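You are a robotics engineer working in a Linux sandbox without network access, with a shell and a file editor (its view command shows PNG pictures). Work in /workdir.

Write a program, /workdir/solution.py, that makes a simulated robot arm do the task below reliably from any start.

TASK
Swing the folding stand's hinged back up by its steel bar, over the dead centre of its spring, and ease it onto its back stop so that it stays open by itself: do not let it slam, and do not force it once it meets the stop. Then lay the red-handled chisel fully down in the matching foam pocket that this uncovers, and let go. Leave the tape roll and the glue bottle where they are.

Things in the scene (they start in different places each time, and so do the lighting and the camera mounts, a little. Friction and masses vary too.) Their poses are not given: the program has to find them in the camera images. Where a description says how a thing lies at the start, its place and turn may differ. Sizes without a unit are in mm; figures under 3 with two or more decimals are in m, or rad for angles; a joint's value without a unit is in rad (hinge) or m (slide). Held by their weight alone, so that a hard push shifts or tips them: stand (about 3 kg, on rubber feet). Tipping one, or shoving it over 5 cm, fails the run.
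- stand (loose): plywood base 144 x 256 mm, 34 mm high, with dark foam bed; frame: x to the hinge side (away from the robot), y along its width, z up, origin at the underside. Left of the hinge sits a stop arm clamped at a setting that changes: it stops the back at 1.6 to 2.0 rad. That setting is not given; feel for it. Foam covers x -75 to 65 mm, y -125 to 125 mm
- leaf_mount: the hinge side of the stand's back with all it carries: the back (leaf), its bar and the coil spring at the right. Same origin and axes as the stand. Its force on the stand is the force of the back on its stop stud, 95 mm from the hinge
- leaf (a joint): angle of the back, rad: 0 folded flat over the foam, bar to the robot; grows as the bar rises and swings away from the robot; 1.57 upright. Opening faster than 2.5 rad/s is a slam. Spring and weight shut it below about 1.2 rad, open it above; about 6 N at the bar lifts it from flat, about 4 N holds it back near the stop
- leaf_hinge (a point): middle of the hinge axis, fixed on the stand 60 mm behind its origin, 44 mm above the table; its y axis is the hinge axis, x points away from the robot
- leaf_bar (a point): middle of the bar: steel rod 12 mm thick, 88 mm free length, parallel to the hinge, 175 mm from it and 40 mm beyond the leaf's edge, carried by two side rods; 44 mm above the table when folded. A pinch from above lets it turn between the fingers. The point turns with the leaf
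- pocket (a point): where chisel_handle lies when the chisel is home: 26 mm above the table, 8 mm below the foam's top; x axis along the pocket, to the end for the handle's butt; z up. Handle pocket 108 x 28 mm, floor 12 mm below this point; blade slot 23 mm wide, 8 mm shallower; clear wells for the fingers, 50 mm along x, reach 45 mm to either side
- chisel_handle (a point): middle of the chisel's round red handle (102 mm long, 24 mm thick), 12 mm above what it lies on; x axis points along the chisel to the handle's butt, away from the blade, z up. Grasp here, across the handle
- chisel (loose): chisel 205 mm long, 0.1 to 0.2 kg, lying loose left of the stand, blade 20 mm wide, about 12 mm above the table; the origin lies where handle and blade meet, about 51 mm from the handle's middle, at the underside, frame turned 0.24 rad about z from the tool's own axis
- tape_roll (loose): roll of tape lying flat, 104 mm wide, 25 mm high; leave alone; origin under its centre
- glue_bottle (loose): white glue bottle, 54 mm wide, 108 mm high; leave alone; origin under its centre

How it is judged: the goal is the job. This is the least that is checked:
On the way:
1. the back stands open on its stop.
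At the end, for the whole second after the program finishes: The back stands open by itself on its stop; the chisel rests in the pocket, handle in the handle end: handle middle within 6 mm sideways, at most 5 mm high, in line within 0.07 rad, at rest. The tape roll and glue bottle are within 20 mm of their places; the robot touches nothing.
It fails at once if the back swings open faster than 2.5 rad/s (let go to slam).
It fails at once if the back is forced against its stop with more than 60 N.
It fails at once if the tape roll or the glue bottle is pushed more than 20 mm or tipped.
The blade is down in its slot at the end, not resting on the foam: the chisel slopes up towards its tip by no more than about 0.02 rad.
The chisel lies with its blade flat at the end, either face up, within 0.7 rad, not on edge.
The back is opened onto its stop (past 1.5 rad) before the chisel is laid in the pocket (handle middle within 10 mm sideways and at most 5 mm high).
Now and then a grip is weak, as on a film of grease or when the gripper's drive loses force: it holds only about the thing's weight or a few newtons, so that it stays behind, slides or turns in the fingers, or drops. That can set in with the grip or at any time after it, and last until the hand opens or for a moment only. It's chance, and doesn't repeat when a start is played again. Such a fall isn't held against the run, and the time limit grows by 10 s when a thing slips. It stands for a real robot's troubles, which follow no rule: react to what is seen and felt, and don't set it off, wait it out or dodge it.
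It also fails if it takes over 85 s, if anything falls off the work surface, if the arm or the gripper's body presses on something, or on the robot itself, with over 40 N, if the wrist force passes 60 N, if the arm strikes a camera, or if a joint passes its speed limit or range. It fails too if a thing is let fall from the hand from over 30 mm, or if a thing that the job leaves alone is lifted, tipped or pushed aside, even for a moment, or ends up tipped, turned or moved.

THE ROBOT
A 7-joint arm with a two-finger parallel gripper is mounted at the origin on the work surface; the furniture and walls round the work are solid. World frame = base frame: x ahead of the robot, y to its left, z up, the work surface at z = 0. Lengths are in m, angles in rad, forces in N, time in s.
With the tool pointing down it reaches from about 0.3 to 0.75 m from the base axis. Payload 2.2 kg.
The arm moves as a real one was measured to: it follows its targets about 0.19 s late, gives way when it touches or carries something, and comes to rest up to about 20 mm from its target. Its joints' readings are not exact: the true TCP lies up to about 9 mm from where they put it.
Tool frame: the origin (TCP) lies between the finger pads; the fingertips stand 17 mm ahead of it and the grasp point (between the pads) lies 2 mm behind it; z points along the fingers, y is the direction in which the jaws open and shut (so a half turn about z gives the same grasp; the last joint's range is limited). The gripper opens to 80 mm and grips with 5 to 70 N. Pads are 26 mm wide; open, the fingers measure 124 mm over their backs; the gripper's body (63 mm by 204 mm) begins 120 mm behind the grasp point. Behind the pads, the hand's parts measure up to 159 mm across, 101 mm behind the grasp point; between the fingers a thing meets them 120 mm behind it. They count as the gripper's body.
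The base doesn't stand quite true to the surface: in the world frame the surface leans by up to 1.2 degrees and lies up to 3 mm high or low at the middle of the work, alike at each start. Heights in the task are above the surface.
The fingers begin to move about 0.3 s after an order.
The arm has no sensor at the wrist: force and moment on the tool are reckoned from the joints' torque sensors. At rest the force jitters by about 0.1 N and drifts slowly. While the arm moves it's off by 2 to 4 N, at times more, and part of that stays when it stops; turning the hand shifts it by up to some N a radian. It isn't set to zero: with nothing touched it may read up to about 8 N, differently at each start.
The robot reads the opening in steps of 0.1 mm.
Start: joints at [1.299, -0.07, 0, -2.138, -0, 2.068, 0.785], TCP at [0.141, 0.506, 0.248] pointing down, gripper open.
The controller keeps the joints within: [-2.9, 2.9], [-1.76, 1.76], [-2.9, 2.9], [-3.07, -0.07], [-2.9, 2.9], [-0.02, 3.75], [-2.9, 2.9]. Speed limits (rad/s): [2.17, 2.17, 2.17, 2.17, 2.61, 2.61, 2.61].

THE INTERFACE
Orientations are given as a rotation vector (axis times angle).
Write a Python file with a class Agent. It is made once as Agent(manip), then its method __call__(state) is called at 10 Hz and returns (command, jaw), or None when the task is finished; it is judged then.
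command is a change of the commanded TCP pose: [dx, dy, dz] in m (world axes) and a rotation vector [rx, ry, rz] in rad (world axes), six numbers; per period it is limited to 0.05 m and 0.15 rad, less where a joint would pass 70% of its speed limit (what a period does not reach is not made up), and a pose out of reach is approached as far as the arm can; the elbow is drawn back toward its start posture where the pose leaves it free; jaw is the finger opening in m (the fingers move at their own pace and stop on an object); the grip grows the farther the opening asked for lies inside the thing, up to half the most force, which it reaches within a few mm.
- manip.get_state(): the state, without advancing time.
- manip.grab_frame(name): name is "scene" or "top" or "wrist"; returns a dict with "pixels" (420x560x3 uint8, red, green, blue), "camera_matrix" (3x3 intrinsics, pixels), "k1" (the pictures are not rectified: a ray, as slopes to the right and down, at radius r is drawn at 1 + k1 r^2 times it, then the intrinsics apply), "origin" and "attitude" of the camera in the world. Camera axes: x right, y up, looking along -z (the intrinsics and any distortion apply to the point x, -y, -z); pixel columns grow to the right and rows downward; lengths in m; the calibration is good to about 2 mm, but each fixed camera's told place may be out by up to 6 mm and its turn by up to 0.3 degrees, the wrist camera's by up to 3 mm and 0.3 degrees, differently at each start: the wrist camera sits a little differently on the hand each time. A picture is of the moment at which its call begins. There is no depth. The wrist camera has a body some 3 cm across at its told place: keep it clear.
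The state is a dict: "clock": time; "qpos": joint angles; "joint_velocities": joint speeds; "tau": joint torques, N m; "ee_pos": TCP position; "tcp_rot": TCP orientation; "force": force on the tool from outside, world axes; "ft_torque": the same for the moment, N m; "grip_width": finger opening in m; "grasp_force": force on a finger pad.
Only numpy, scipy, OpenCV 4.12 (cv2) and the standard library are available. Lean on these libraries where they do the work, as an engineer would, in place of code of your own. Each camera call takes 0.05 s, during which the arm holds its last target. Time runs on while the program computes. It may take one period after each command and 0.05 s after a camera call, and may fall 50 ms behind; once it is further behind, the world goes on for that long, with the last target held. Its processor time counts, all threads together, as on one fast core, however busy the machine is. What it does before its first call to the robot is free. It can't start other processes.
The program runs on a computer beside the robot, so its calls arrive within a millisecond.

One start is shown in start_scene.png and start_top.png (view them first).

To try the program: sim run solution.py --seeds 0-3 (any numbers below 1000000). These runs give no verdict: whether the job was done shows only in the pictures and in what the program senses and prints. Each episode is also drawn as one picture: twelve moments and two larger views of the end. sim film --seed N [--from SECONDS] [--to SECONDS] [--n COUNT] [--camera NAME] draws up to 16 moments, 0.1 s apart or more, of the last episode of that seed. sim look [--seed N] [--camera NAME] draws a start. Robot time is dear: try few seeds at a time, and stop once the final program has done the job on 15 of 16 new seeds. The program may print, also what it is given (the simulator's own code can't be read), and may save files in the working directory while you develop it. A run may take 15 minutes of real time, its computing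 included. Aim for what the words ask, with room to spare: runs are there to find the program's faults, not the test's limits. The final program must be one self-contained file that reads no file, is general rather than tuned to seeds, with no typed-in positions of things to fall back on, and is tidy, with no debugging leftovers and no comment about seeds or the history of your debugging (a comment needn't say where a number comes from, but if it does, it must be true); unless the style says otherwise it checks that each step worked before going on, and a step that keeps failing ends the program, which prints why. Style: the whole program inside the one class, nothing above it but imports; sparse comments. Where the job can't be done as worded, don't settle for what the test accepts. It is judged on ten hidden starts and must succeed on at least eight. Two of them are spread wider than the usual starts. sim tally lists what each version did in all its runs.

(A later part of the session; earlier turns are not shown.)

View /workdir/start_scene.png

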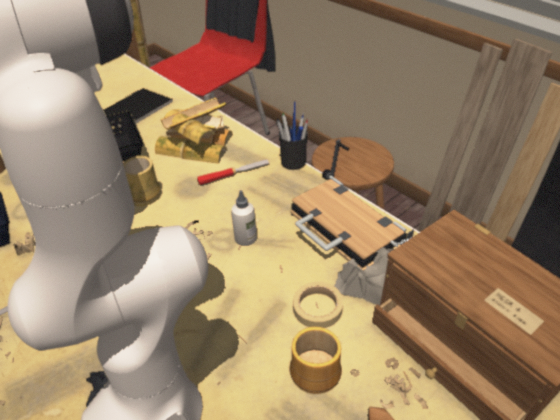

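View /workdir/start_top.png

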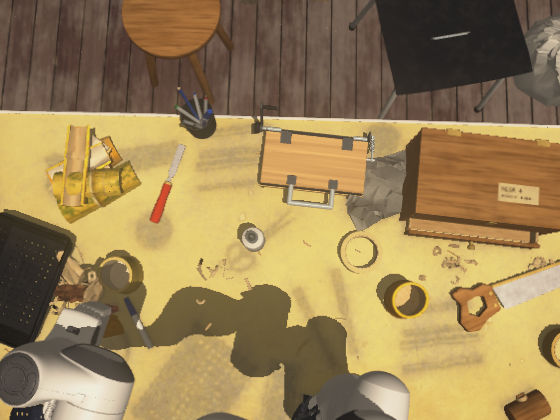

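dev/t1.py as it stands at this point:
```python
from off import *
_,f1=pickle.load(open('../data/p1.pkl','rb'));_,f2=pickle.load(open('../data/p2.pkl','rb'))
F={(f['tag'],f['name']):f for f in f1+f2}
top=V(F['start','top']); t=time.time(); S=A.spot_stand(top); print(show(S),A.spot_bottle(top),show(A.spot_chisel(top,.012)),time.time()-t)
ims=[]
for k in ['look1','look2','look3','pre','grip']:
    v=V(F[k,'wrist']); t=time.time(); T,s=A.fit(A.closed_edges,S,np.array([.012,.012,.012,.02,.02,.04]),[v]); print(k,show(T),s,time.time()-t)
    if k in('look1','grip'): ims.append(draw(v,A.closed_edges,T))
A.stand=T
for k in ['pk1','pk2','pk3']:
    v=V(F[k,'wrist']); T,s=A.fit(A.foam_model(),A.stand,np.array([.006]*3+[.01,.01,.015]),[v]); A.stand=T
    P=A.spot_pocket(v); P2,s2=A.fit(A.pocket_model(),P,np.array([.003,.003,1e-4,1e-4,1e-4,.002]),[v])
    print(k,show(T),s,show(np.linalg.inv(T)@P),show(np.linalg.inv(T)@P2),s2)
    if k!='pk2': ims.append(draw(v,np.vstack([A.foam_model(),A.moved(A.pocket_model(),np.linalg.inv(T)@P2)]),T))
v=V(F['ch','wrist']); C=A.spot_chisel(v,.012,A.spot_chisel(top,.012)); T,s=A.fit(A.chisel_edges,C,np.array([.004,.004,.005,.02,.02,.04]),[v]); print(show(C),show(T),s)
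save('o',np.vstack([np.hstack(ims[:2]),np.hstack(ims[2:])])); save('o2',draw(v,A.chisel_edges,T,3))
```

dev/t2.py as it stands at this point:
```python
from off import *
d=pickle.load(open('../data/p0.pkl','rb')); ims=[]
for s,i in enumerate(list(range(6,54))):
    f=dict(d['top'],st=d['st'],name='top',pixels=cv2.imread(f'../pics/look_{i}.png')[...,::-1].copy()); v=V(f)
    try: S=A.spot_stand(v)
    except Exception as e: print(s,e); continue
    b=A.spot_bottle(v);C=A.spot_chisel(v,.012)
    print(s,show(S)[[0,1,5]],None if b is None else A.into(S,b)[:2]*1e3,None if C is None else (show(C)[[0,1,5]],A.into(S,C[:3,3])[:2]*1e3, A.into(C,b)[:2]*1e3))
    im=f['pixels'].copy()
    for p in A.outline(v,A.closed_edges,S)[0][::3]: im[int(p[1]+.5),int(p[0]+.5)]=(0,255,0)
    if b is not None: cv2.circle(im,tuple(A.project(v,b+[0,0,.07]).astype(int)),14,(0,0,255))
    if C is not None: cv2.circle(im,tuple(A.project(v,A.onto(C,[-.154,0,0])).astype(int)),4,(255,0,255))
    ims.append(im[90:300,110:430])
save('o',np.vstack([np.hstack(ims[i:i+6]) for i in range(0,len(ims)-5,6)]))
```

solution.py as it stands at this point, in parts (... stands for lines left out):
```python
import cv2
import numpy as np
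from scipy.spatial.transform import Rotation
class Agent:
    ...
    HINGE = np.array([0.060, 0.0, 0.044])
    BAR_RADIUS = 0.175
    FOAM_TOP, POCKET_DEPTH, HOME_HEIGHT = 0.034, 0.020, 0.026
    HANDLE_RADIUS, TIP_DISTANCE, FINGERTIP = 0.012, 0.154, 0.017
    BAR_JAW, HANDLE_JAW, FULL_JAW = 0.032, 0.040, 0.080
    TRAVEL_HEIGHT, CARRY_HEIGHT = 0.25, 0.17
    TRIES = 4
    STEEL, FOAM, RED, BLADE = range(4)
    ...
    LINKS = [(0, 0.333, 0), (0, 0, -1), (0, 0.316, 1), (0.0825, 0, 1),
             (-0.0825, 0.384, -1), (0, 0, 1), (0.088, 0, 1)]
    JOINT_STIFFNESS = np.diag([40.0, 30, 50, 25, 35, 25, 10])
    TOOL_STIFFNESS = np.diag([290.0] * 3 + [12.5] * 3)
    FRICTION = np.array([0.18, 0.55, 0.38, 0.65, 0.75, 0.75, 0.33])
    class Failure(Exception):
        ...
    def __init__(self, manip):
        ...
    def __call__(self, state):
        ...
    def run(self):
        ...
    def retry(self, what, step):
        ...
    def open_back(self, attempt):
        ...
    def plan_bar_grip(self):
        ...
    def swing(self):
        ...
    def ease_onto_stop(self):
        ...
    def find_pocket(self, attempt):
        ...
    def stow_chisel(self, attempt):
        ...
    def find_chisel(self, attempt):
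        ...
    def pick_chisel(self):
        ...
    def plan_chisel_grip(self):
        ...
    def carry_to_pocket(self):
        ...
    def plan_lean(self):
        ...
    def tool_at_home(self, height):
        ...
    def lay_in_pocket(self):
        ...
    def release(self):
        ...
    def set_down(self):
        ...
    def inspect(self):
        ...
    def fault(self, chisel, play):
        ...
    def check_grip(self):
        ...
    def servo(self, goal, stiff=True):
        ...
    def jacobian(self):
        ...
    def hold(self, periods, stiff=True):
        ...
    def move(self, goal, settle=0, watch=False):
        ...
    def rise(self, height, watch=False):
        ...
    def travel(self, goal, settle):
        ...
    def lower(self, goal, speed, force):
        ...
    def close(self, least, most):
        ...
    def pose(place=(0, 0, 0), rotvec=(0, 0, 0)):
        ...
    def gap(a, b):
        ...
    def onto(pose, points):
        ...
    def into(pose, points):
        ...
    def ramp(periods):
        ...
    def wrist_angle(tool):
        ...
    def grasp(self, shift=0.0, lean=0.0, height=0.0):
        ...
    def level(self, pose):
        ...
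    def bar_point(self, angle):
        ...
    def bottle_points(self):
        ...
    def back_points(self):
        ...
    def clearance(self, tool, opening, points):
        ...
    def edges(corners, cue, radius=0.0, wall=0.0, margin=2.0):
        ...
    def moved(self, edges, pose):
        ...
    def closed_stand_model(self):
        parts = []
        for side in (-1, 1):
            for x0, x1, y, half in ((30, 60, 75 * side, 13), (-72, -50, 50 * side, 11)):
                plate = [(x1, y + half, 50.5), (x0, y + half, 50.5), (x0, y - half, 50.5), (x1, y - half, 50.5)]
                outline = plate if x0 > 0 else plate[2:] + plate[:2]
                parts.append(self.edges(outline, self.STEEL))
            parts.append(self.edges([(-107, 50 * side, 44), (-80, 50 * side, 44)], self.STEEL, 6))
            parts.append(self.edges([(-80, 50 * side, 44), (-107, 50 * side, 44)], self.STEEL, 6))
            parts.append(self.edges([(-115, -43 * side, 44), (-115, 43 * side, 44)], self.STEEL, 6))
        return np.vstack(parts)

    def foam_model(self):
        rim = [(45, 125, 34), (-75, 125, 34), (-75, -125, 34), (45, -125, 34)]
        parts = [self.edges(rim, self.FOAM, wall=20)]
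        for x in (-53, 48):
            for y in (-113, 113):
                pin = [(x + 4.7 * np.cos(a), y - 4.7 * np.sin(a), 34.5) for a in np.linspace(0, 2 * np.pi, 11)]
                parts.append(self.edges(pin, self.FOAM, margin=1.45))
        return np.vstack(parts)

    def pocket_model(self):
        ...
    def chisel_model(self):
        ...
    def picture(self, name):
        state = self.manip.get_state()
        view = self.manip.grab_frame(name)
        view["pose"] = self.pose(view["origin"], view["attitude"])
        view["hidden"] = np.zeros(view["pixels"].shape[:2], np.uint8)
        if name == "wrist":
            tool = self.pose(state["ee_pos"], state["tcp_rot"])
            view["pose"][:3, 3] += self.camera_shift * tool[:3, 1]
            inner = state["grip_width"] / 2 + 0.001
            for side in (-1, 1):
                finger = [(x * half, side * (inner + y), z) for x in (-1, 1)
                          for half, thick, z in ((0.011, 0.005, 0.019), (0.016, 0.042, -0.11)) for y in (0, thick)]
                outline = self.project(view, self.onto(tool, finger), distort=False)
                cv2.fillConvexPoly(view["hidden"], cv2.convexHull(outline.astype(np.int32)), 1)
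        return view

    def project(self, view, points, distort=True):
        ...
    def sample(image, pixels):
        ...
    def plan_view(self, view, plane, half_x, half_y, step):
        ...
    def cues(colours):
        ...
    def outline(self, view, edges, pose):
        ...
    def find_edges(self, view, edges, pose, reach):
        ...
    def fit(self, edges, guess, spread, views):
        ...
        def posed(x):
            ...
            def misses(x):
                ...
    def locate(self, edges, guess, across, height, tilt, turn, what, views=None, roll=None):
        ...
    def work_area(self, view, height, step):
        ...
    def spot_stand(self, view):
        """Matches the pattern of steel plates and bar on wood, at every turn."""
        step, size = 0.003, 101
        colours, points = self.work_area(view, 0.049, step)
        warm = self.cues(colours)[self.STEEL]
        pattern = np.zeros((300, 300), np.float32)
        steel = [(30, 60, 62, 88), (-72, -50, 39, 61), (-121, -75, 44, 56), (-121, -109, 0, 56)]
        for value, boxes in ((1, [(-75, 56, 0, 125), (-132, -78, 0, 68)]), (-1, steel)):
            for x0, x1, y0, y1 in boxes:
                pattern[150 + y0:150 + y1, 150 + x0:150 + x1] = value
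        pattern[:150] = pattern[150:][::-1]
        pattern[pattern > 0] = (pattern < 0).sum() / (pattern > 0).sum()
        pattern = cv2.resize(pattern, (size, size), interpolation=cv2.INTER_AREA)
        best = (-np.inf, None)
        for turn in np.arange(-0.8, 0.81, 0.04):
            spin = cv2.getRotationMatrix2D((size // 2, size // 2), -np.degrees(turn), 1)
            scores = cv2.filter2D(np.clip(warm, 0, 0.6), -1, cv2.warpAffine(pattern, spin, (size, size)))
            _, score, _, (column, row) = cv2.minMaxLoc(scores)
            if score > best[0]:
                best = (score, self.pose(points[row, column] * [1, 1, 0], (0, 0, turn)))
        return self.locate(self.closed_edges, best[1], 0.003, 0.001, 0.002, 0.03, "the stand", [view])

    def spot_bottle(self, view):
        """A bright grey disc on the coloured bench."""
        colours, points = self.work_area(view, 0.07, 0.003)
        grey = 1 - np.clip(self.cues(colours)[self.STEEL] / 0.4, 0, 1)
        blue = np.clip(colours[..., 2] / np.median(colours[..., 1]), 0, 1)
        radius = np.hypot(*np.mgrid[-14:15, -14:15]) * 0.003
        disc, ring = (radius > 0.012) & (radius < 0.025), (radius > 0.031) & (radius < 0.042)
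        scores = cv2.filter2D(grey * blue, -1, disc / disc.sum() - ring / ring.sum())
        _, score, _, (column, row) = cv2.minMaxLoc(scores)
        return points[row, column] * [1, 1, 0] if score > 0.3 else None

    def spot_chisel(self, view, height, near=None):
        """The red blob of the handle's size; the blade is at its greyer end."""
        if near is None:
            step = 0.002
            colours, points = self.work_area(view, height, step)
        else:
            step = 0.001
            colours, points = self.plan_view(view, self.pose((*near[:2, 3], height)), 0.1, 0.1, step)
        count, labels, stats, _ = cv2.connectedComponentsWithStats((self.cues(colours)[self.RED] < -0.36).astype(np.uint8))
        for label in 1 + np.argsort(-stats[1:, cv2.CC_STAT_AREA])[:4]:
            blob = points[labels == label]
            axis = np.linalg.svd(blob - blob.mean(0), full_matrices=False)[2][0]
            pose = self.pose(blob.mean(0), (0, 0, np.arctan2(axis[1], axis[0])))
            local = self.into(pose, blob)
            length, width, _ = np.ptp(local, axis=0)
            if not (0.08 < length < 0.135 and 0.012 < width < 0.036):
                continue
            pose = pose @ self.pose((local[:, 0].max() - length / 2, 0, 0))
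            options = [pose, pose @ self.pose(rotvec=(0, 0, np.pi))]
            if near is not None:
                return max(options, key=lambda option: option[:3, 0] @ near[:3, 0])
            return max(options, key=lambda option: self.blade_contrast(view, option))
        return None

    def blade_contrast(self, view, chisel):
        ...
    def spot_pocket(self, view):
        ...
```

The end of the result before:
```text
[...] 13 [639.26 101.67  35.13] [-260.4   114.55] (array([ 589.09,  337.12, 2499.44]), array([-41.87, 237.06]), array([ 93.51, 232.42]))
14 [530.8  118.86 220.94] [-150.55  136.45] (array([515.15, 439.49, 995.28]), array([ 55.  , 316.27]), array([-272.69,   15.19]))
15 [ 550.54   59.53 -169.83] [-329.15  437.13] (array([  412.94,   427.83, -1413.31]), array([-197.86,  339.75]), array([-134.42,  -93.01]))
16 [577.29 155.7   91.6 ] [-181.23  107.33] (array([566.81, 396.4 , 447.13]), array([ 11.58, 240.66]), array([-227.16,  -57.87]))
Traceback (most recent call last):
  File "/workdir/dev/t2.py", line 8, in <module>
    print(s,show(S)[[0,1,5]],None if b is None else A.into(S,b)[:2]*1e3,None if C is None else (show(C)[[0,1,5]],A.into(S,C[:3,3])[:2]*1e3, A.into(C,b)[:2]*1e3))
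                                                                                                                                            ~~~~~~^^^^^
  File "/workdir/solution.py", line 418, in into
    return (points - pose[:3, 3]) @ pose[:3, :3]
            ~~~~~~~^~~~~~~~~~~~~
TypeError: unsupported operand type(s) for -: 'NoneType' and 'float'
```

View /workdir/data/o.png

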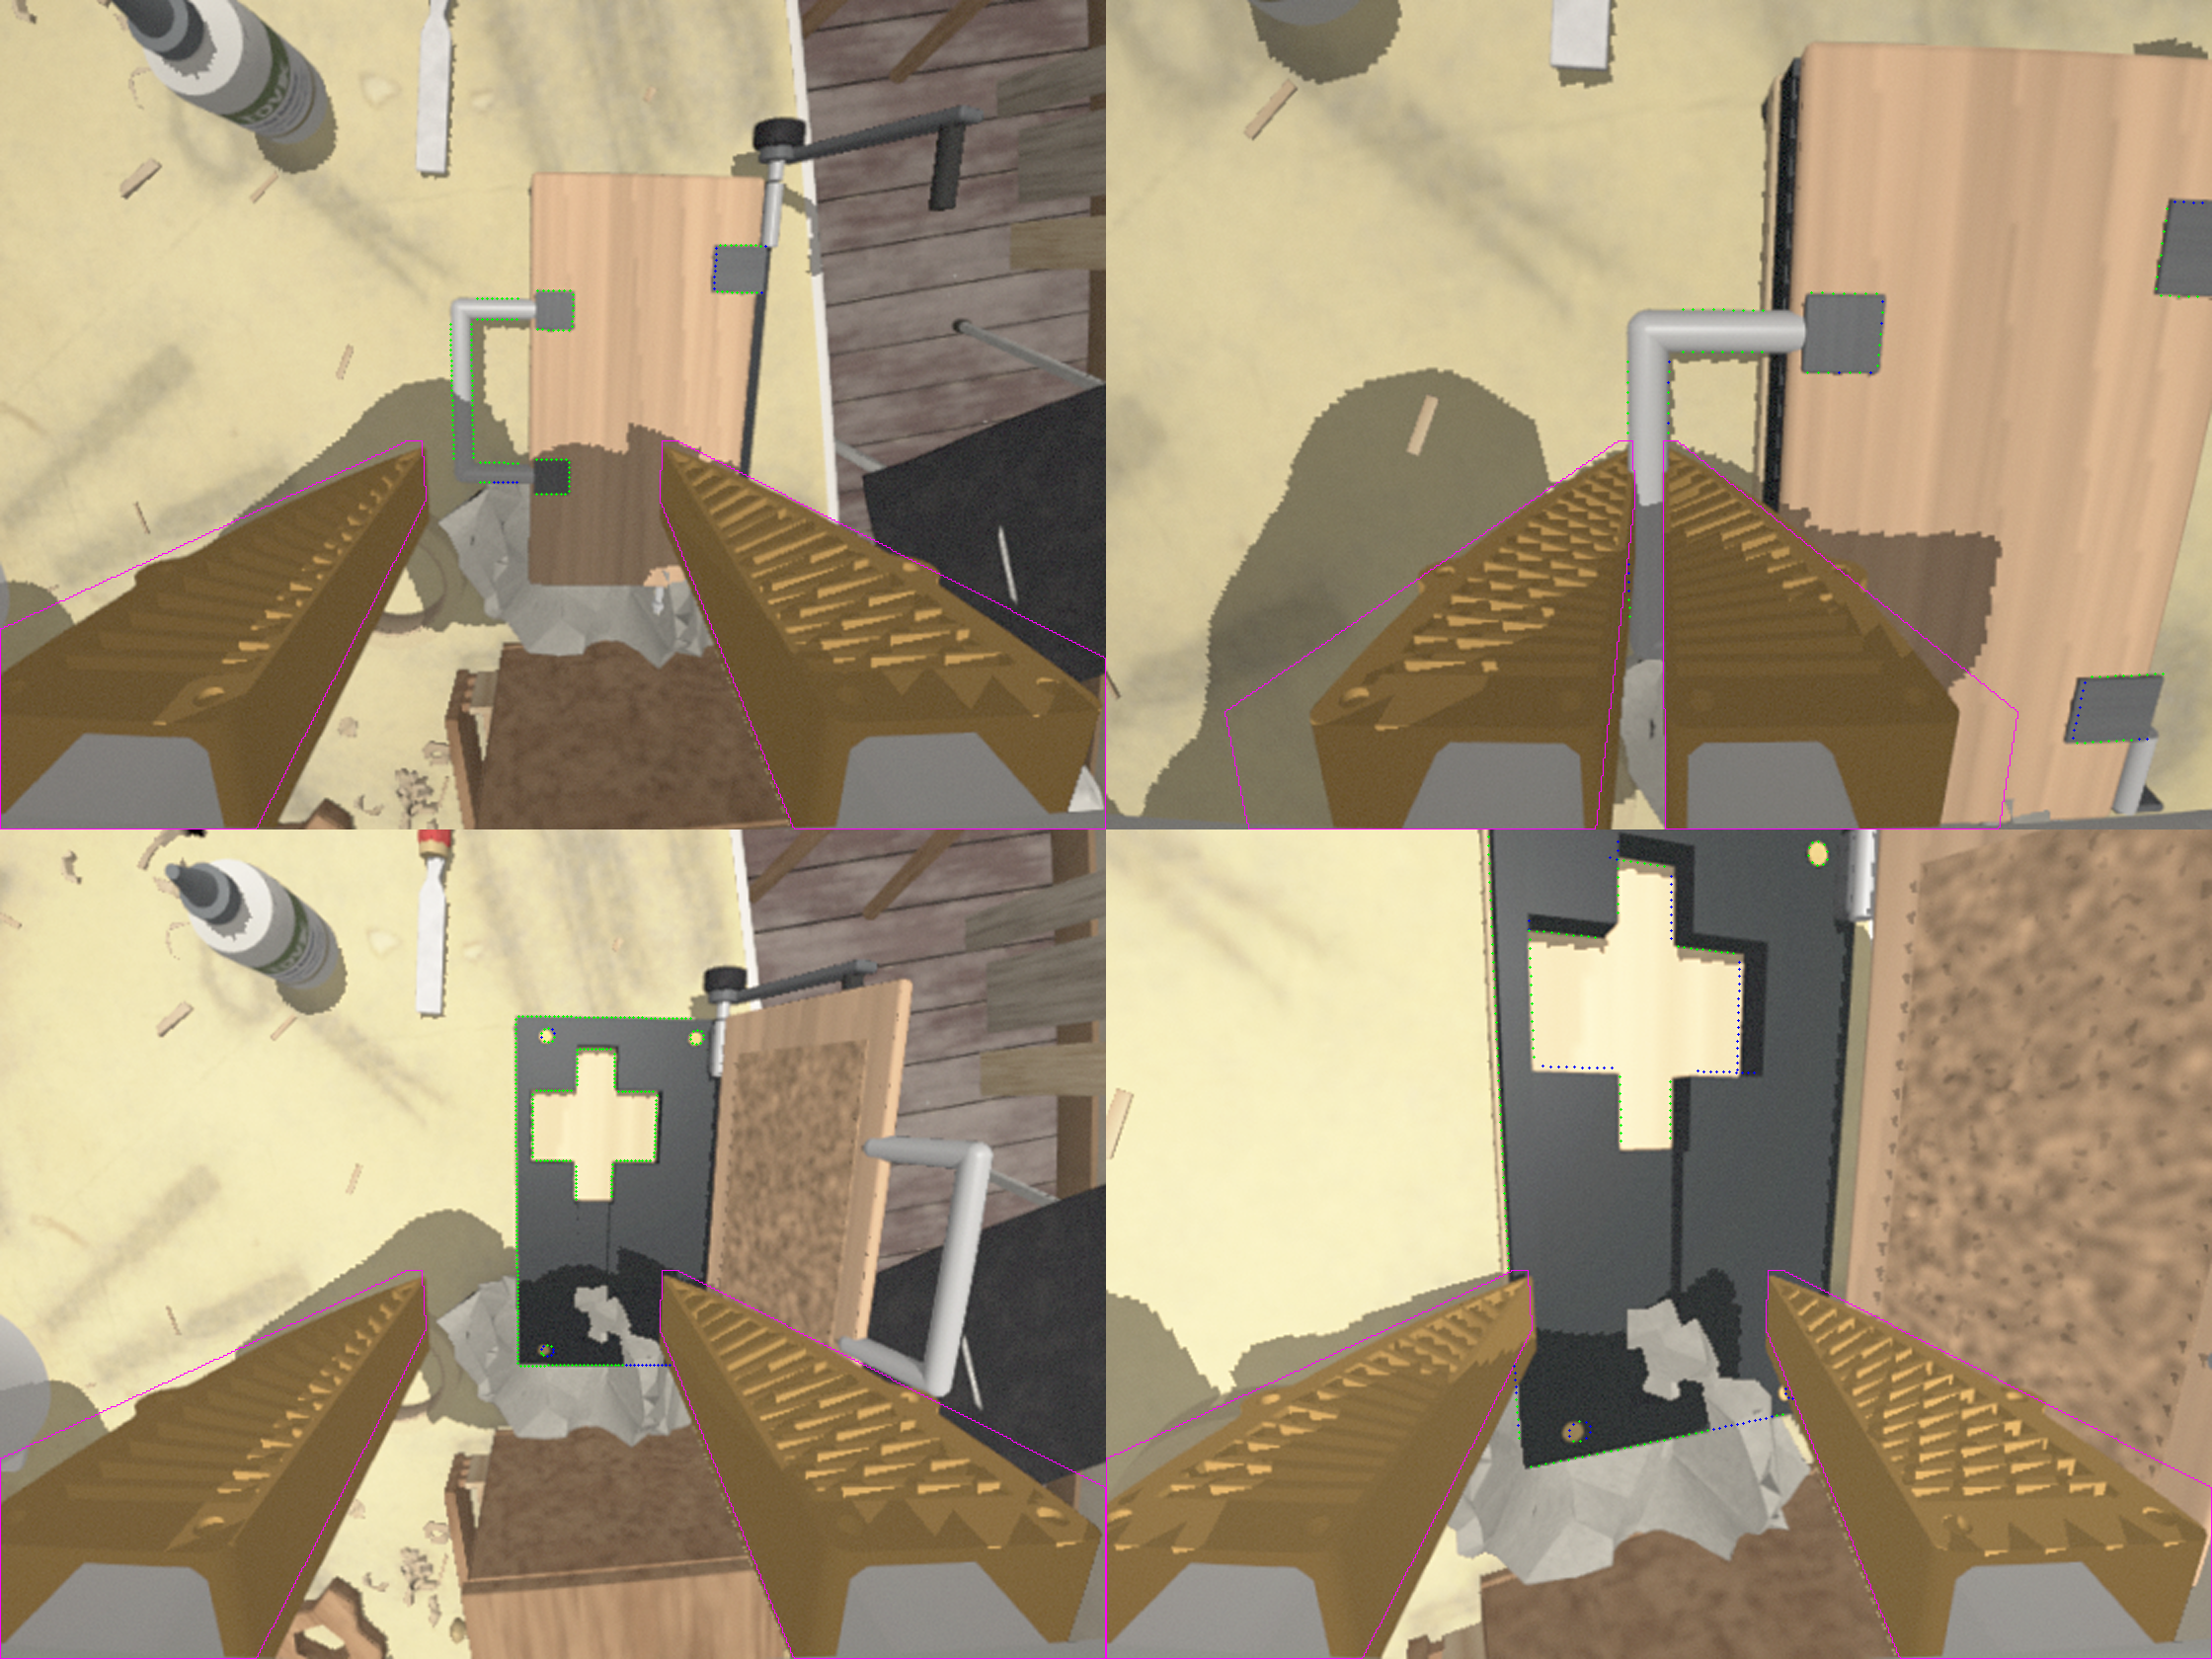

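```bash
cd /workdir; python3 - <<'E'
s=open('solution.py').read()
s=s.replace("((30, 60, 75 * side, 13), (-72, -50, 50 * side, 11))","((26, 56, 75 * side, 13), (-72, -50.5, 50 * side, 11))").replace("50.5), (x0, y + half, 50.5), (x0, y - half, 50.5), (x1, y - half, 50.5)]","51.5), (x0, y + half, 51.5), (x0, y - half, 51.5), (x1, y - half, 51.5)]")
s=s.replace("(30, 60, 62, 88)","(26, 58, 62, 88)")
s=s.replace("for x in (-53, 48)","for x in (-55, 45)").replace("(-113, 113)","(-112, 112)").replace("4.7 * np","4.5 * np").replace("34.5)","35)").replace("margin=1.45","margin=1.39").replace("wall=20","wall=18")
s=s.replace('''inner = state["grip_width"] / 2 + 0.001''','''inner = state["grip_width"] / 2''').replace("(0.016, 0.042, -0.11)","(0.016, 0.04, -0.11)")
a=s.index("    def spot_bottle"); b=s.index("    def spot_chisel")
s=s[:a]+'''    def spot_bottle(self, view):
        """A white shoulder round a dark cap, on the coloured bench."""
        colours, points = self.work_area(view, 0.08, 0.002)
        radius = np.hypot(*np.mgrid[-20:21, -20:21]) * 0.002

        def mean(image, inner, outer):
            ring = (radius >= inner) & (radius < outer)
            return cv2.filter2D(image, -1, ring / ring.sum())

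        warm = np.clip(self.cues(colours)[self.STEEL], 0, 0.5)
        blue = np.log(colours[..., 2] + 20)
        greyer = mean(warm, 0.031, 0.04) - mean(warm, 0, 0.024)
        capped = mean(blue, 0.017, 0.024) - mean(blue, 0, 0.012)
        _, score, _, (column, row) = cv2.minMaxLoc(np.minimum(greyer, capped / 2))
        return points[row, column] * [1, 1, 0] if score > 0.08 else None

'''+s[b:]
open('solution.py','w').write(s)
E
cd dev; sed -i 's/, A.into(C,b)\[:2\]\*1e3))/, None if b is None else A.into(C,b)[:2]*1e3))/' t2.py; python3 t2.py; python3 t1.py >/tmp/t1; cat /tmp/t1;  python3 t2.py >/dev/null
```

View /workdir/data/o.png

```text
0 [ 577.62   53.78 -197.26] [-226.36  175.25] (array([ 507.42,  360.34, 1305.87]), array([-128.92,  286.86]), array([-117.94,   89.67]))
1 [573.05 185.05 249.93] [-175.69  140.78] (array([  460.23,   403.18, -2731.65]), array([-55.36, 239.26]), array([134.47,  78.05]))
2 [ 606.98   97.53 -118.57] [-291.14  153.11] (array([  400.68,   250.01, -2106.43]), array([-222.9,  127. ]), array([  3.78, -72.97]))
3 [580.55 101.56  79.6 ] [-150.39  158.9 ] (array([ 402.21,  379.4 , 2652.96]), array([-155.68,  291.14]), array([-75.62, 108.61]))
4 [ 573.12  139.37 -133.55] [-249.8  138.6] (array([548.78, 348.26, 175.94]), array([-51.94, 203.78]), array([-208.31,   -1.82]))
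5 [586.66  85.59 -46.55] [-165.3   138.87] (array([ 547.6 ,  380.54, 1895.86]), array([-52.75, 292.82]), array([-102.56,  160.78]))
6 [569.21 121.13   6.25] [-186.38  134.04] (array([ 416.87,  384.12, 1780.21]), array([-150.7 ,  263.94]), array([-120.03,   61.16]))
7 [ 598.42  164.7  -160.27] [-202.69   98.21] (array([ 543.7 ,  490.77, -661.92]), array([-106.05,  313.15]), array([  18.63, -234.93]))
8 [577.91  65.25 -40.54] [-233.29  177.45] (array([ 603.72,  279.91, -906.46]), array([ 17.09, 215.54]), array([-133.22, -215.4 ]))
9 [564.13 129.21 138.44] [-176.03  186.87] (array([ 565.31,  439.02, 1346.71]), array([ 43.92, 306.68]), array([-190.03,  163.16]))
10 [ 559.61  176.2  -105.76] [-192.58   55.78] (array([464.02, 404.99, 586.35]), array([-119.21,  217.42]), array([-159.63,  -77.62]))
11 [495.61 224.35   8.5 ] [-177.86  -28.84] (array([ 398.31,  403.13, 2872.81]), array([-95.77, 179.6 ]), array([ 21.89, 222.95]))
12 [581.64  68.28 174.36] [-148.07  241.06] (array([ 502.29,  456.2 , 2419.16]), array([-10.85, 395.8 ]), array([-35.26, 203.79]))
13 [640.52 101.89  37.54] [-260.36  115.96] (array([ 589.09,  337.12, 2499.44]), array([-42.57, 236.99]), array([ 93.31, 231.02]))
14 [531.3  119.02 220.66] [-147.44  134.51] (array([515.15, 439.49, 995.28]), array([ 54.39, 316.24]), array([-271.35,   11.29]))
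15 [ 551.07   59.55 -170.11] [-198.91  100.23] (array([  412.94,   427.83, -1413.31]), array([-198.48,  339.59]), array([226.49, -77.42]))
16 [577.23 155.53  88.76] [-180.47  106.88] (array([566.81, 396.4 , 447.13]), array([ 10.97, 240.84]), array([-226.26,  -58.3 ]))
17 [569.59 193.6  -10.59] [-184.37   72.45] (array([ 463.06,  413.18, 2809.83]), array([-108.85,  218.44]), array([ 25.57, 162.36]))
18 [ 580.84  155.5  -156.39] [-212.79   98.56] (array([  475.81,   456.78, -3091.05]), array([-150.68,  281.24]), array([ 98.32, 166.02]))
19 [ 574.83  148.2  -152.09] [-219.55   93.62] (array([ 564.8 ,  457.86, 1494.15]), array([-56.82, 304.57]), array([-198.09,  178.16]))
20 [591.77 133.9   57.04] [-237.72  147.9 ] (array([ 487.64,  369.66, 1298.41]), array([-90.52, 241.32]), array([-136.02,  109.07]))
21 [ 573.35  102.28 -220.3 ] [-265.38   71.46] (array([549.86, 336.61, 618.32]), array([-74.13, 223.53]), array([-240.95,   40.57]))
22 [527.79 188.81  81.34] [-195.09   41.17] (array([452.28, 445.21, 723.46]), array([-54.43, 261.68]), array([-244.71,  -92.34]))
23 [ 537.47  148.51 -169.2 ] [-168.47   98.53] (array([ 619.4 ,  342.56, 1950.75]), array([ 48.09, 205.08]), array([ 22.15, 240.33]))
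24 [567.79  99.57  29.42] [-175.7   141.66] (array([  524.07,   434.92, -2425.52]), array([-33.84, 336.49]), array([233.23,  60.74]))
25 [592.61 135.89 -47.1 ] [-182.54  121.65] (array([ 571.13,  428.71, -362.06]), array([-35.24, 291.48]), array([ -87.44, -207.1 ]))
26 [594.62  62.03 128.97] [-201.23  179.34] (array([  414.27,   413.03, -1448.87]), array([-133.71,  371.29]), array([192.41, -66.17]))
27 [619.79  86.48 -58.29] [-235.85  200.12] (array([ 532.46,  407.28, -732.47]), array([-105.87,  315.17]), array([ -29.72, -171.02]))
28 [582.63 148.45  97.18] [-156.28  155.45] (array([  355.94,   457.15, -2789.59]), array([-195.66,  329.24]), array([  5.7 , 178.11]))
29 [570.22  62.05 -76.39] [-180.69  182.7 ] (array([432.99, 367.5 ,  13.07]), array([-160.14,  294.09]), array([ -30.42, -109.11]))
30 [614.96 109.61  87.46] [-208.1   179.25] (array([ 508.25,  371.29, -702.38]), array([-83.45, 270.  ]), array([ -23.29, -152.42]))
31 [584.68 142.63   3.8 ] [-224.28  106.23] (array([  560.55,   372.79, -1934.94]), array([-23.26, 230.25]), array([ 188.03, -142.96]))
32 [567.85 115.29  20.1 ] [-172.66  160.22] (array([ 426.24,  434.02, 2486.89]), array([-135.17,  321.51]), array([-71.49, 149.37]))
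33 [519.6  175.36 -60.14] [-230.33  104.99] (array([  367.29,   226.13, -1545.49]), array([-155.09,   41.53]), array([-69.65, -69.55]))
34 [601.1   74.76 122.81] [-228.52  230.97] (array([ 557.09,  353.01, 2046.37]), array([ -9.59, 281.55]), array([ 28.18, 222.92]))
35 [586.72 143.69 221.79] [-212.81  132.37] (array([ 394.04,  406.38, 2456.  ]), array([-130.17,  298.65]), array([-80.12, 167.51]))
36 [545.8   50.7   -8.75] [-169.38  179.83] (array([  443.91,   391.28, -2438.85]), array([-104.86,  339.68]), array([153.24,  78.95]))
37 [517.47 171.05  98.59] [-151.73  106.4 ] (array([ 315.28,  377.43, 3025.14]), array([-180.89,  225.28]), array([-53.85, 109.92]))
38 [ 580.99   73.71 -115.49] [-273.51  127.62] (array([ 471.5 ,  376.19, 1214.51]), array([-143.61,  287.85]), array([-186.58,   87.94]))
39 [615.16 164.77 -44.37] [-193.6    50.69] (array([ 442.23,  403.82, 2159.11]), array([-183.36,  231.15]), array([-139.47,  114.96]))
40 [542.58  74.51  27.43] [-195.14  200.92] (array([ 437.83,  302.88, -971.7 ]), array([-98.45, 231.16]), array([-26.88, -97.68]))
41 [533.81  84.08 171.51] [-115.12  224.87] (array([ 490.91,  360.92, 2328.75]), array([  4.99, 280.1 ]), array([ 20.46, 130.6 ]))
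42 [579.63  76.35 177.34] [-185.7   197.51] (array([ 501.61,  411.95, 1605.14]), array([-17.59, 344.11]), array([-169.06,  145.5 ]))
43 [590.98  56.55 207.46] [-239.03  286.83] (array([ 362.55,  366.98, 1584.48]), array([-159.59,  350.82]), array([-78.09,  65.63]))
44 [588.89 110.96 253.32] [-184.94  174.98] (array([  417.11,   344.17, -1595.7 ]), array([-107.84,  268.82]), array([111.41, -48.35]))
45 [561.94  65.38 183.65] [-193.56  282.72] (array([  424.6 ,   309.74, -2645.1 ]), array([-90.41, 265.34]), array([ 92.8 , -48.29]))
46 [602.61  93.28  99.05] [-169.4   182.36] (array([385.68, 361.47, 908.7 ]), array([-189.35,  288.33]), array([-62.97, -87.53]))
47 [ 612.85   74.49 -119.33] [-263.69  159.25] (array([ 500.22,  344.25, 1481.35]), array([-143.94,  254.43]), array([-91.56, 122.53]))
[ 577.62   53.78   -0.11    0.01    0.07 -197.26] [0.39 0.27 0.  ] [ 507.42  360.34   12.      0.      0.   1305.87] 0.19698572158813477
look1 [ 581.15   48.35    3.5     6.91   11.86 -183.91] 0.9506172839506173 0.008102655410766602
look2 [ 580.27   51.42    2.69   -1.51   14.09 -178.95] 0.9673202614379085 0.00781559944152832
look3 [ 580.15   51.87    2.33   -1.42   12.88 -179.26] 0.9787234042553191 0.007530689239501953
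pre [ 579.74   51.64    2.65    1.69   18.9  -178.51] 0.9545454545454546 0.007565975189208984
grip [ 580.02   52.19    2.2    -1.07   11.96 -177.4 ] 0.9622641509433962 0.007237672805786133
pk1 [ 581.87   45.88    3.81   -1.16   10.65 -179.85] 0.9427083333333334 [ -21.    53.    26.     0.     0.  1570.8] [ -20.12   52.67   26.     -0.      0.   1570.8 ] 1.0
pk2 [ 579.6    52.39    4.28   -1.29    7.09 -175.74] 0.896551724137931 [ -23.    53.    26.     0.     0.  1570.8] [ -20.39   52.91   26.01   -0.     -0.   1570.63] 0.9743589743589743
pk3 [ 578.27   52.47    3.89    0.74    5.47 -174.95] 0.875 [ -24.    50.    26.     0.     0.  1570.8] [ -20.27   52.68   26.      0.      0.   1570.54] 0.9401709401709402
[ 510.2   353.77   12.      0.      0.   1323.4 ] [ 510.59  354.97   14.49   -0.13   -0.24 1321.47] 1.0
```

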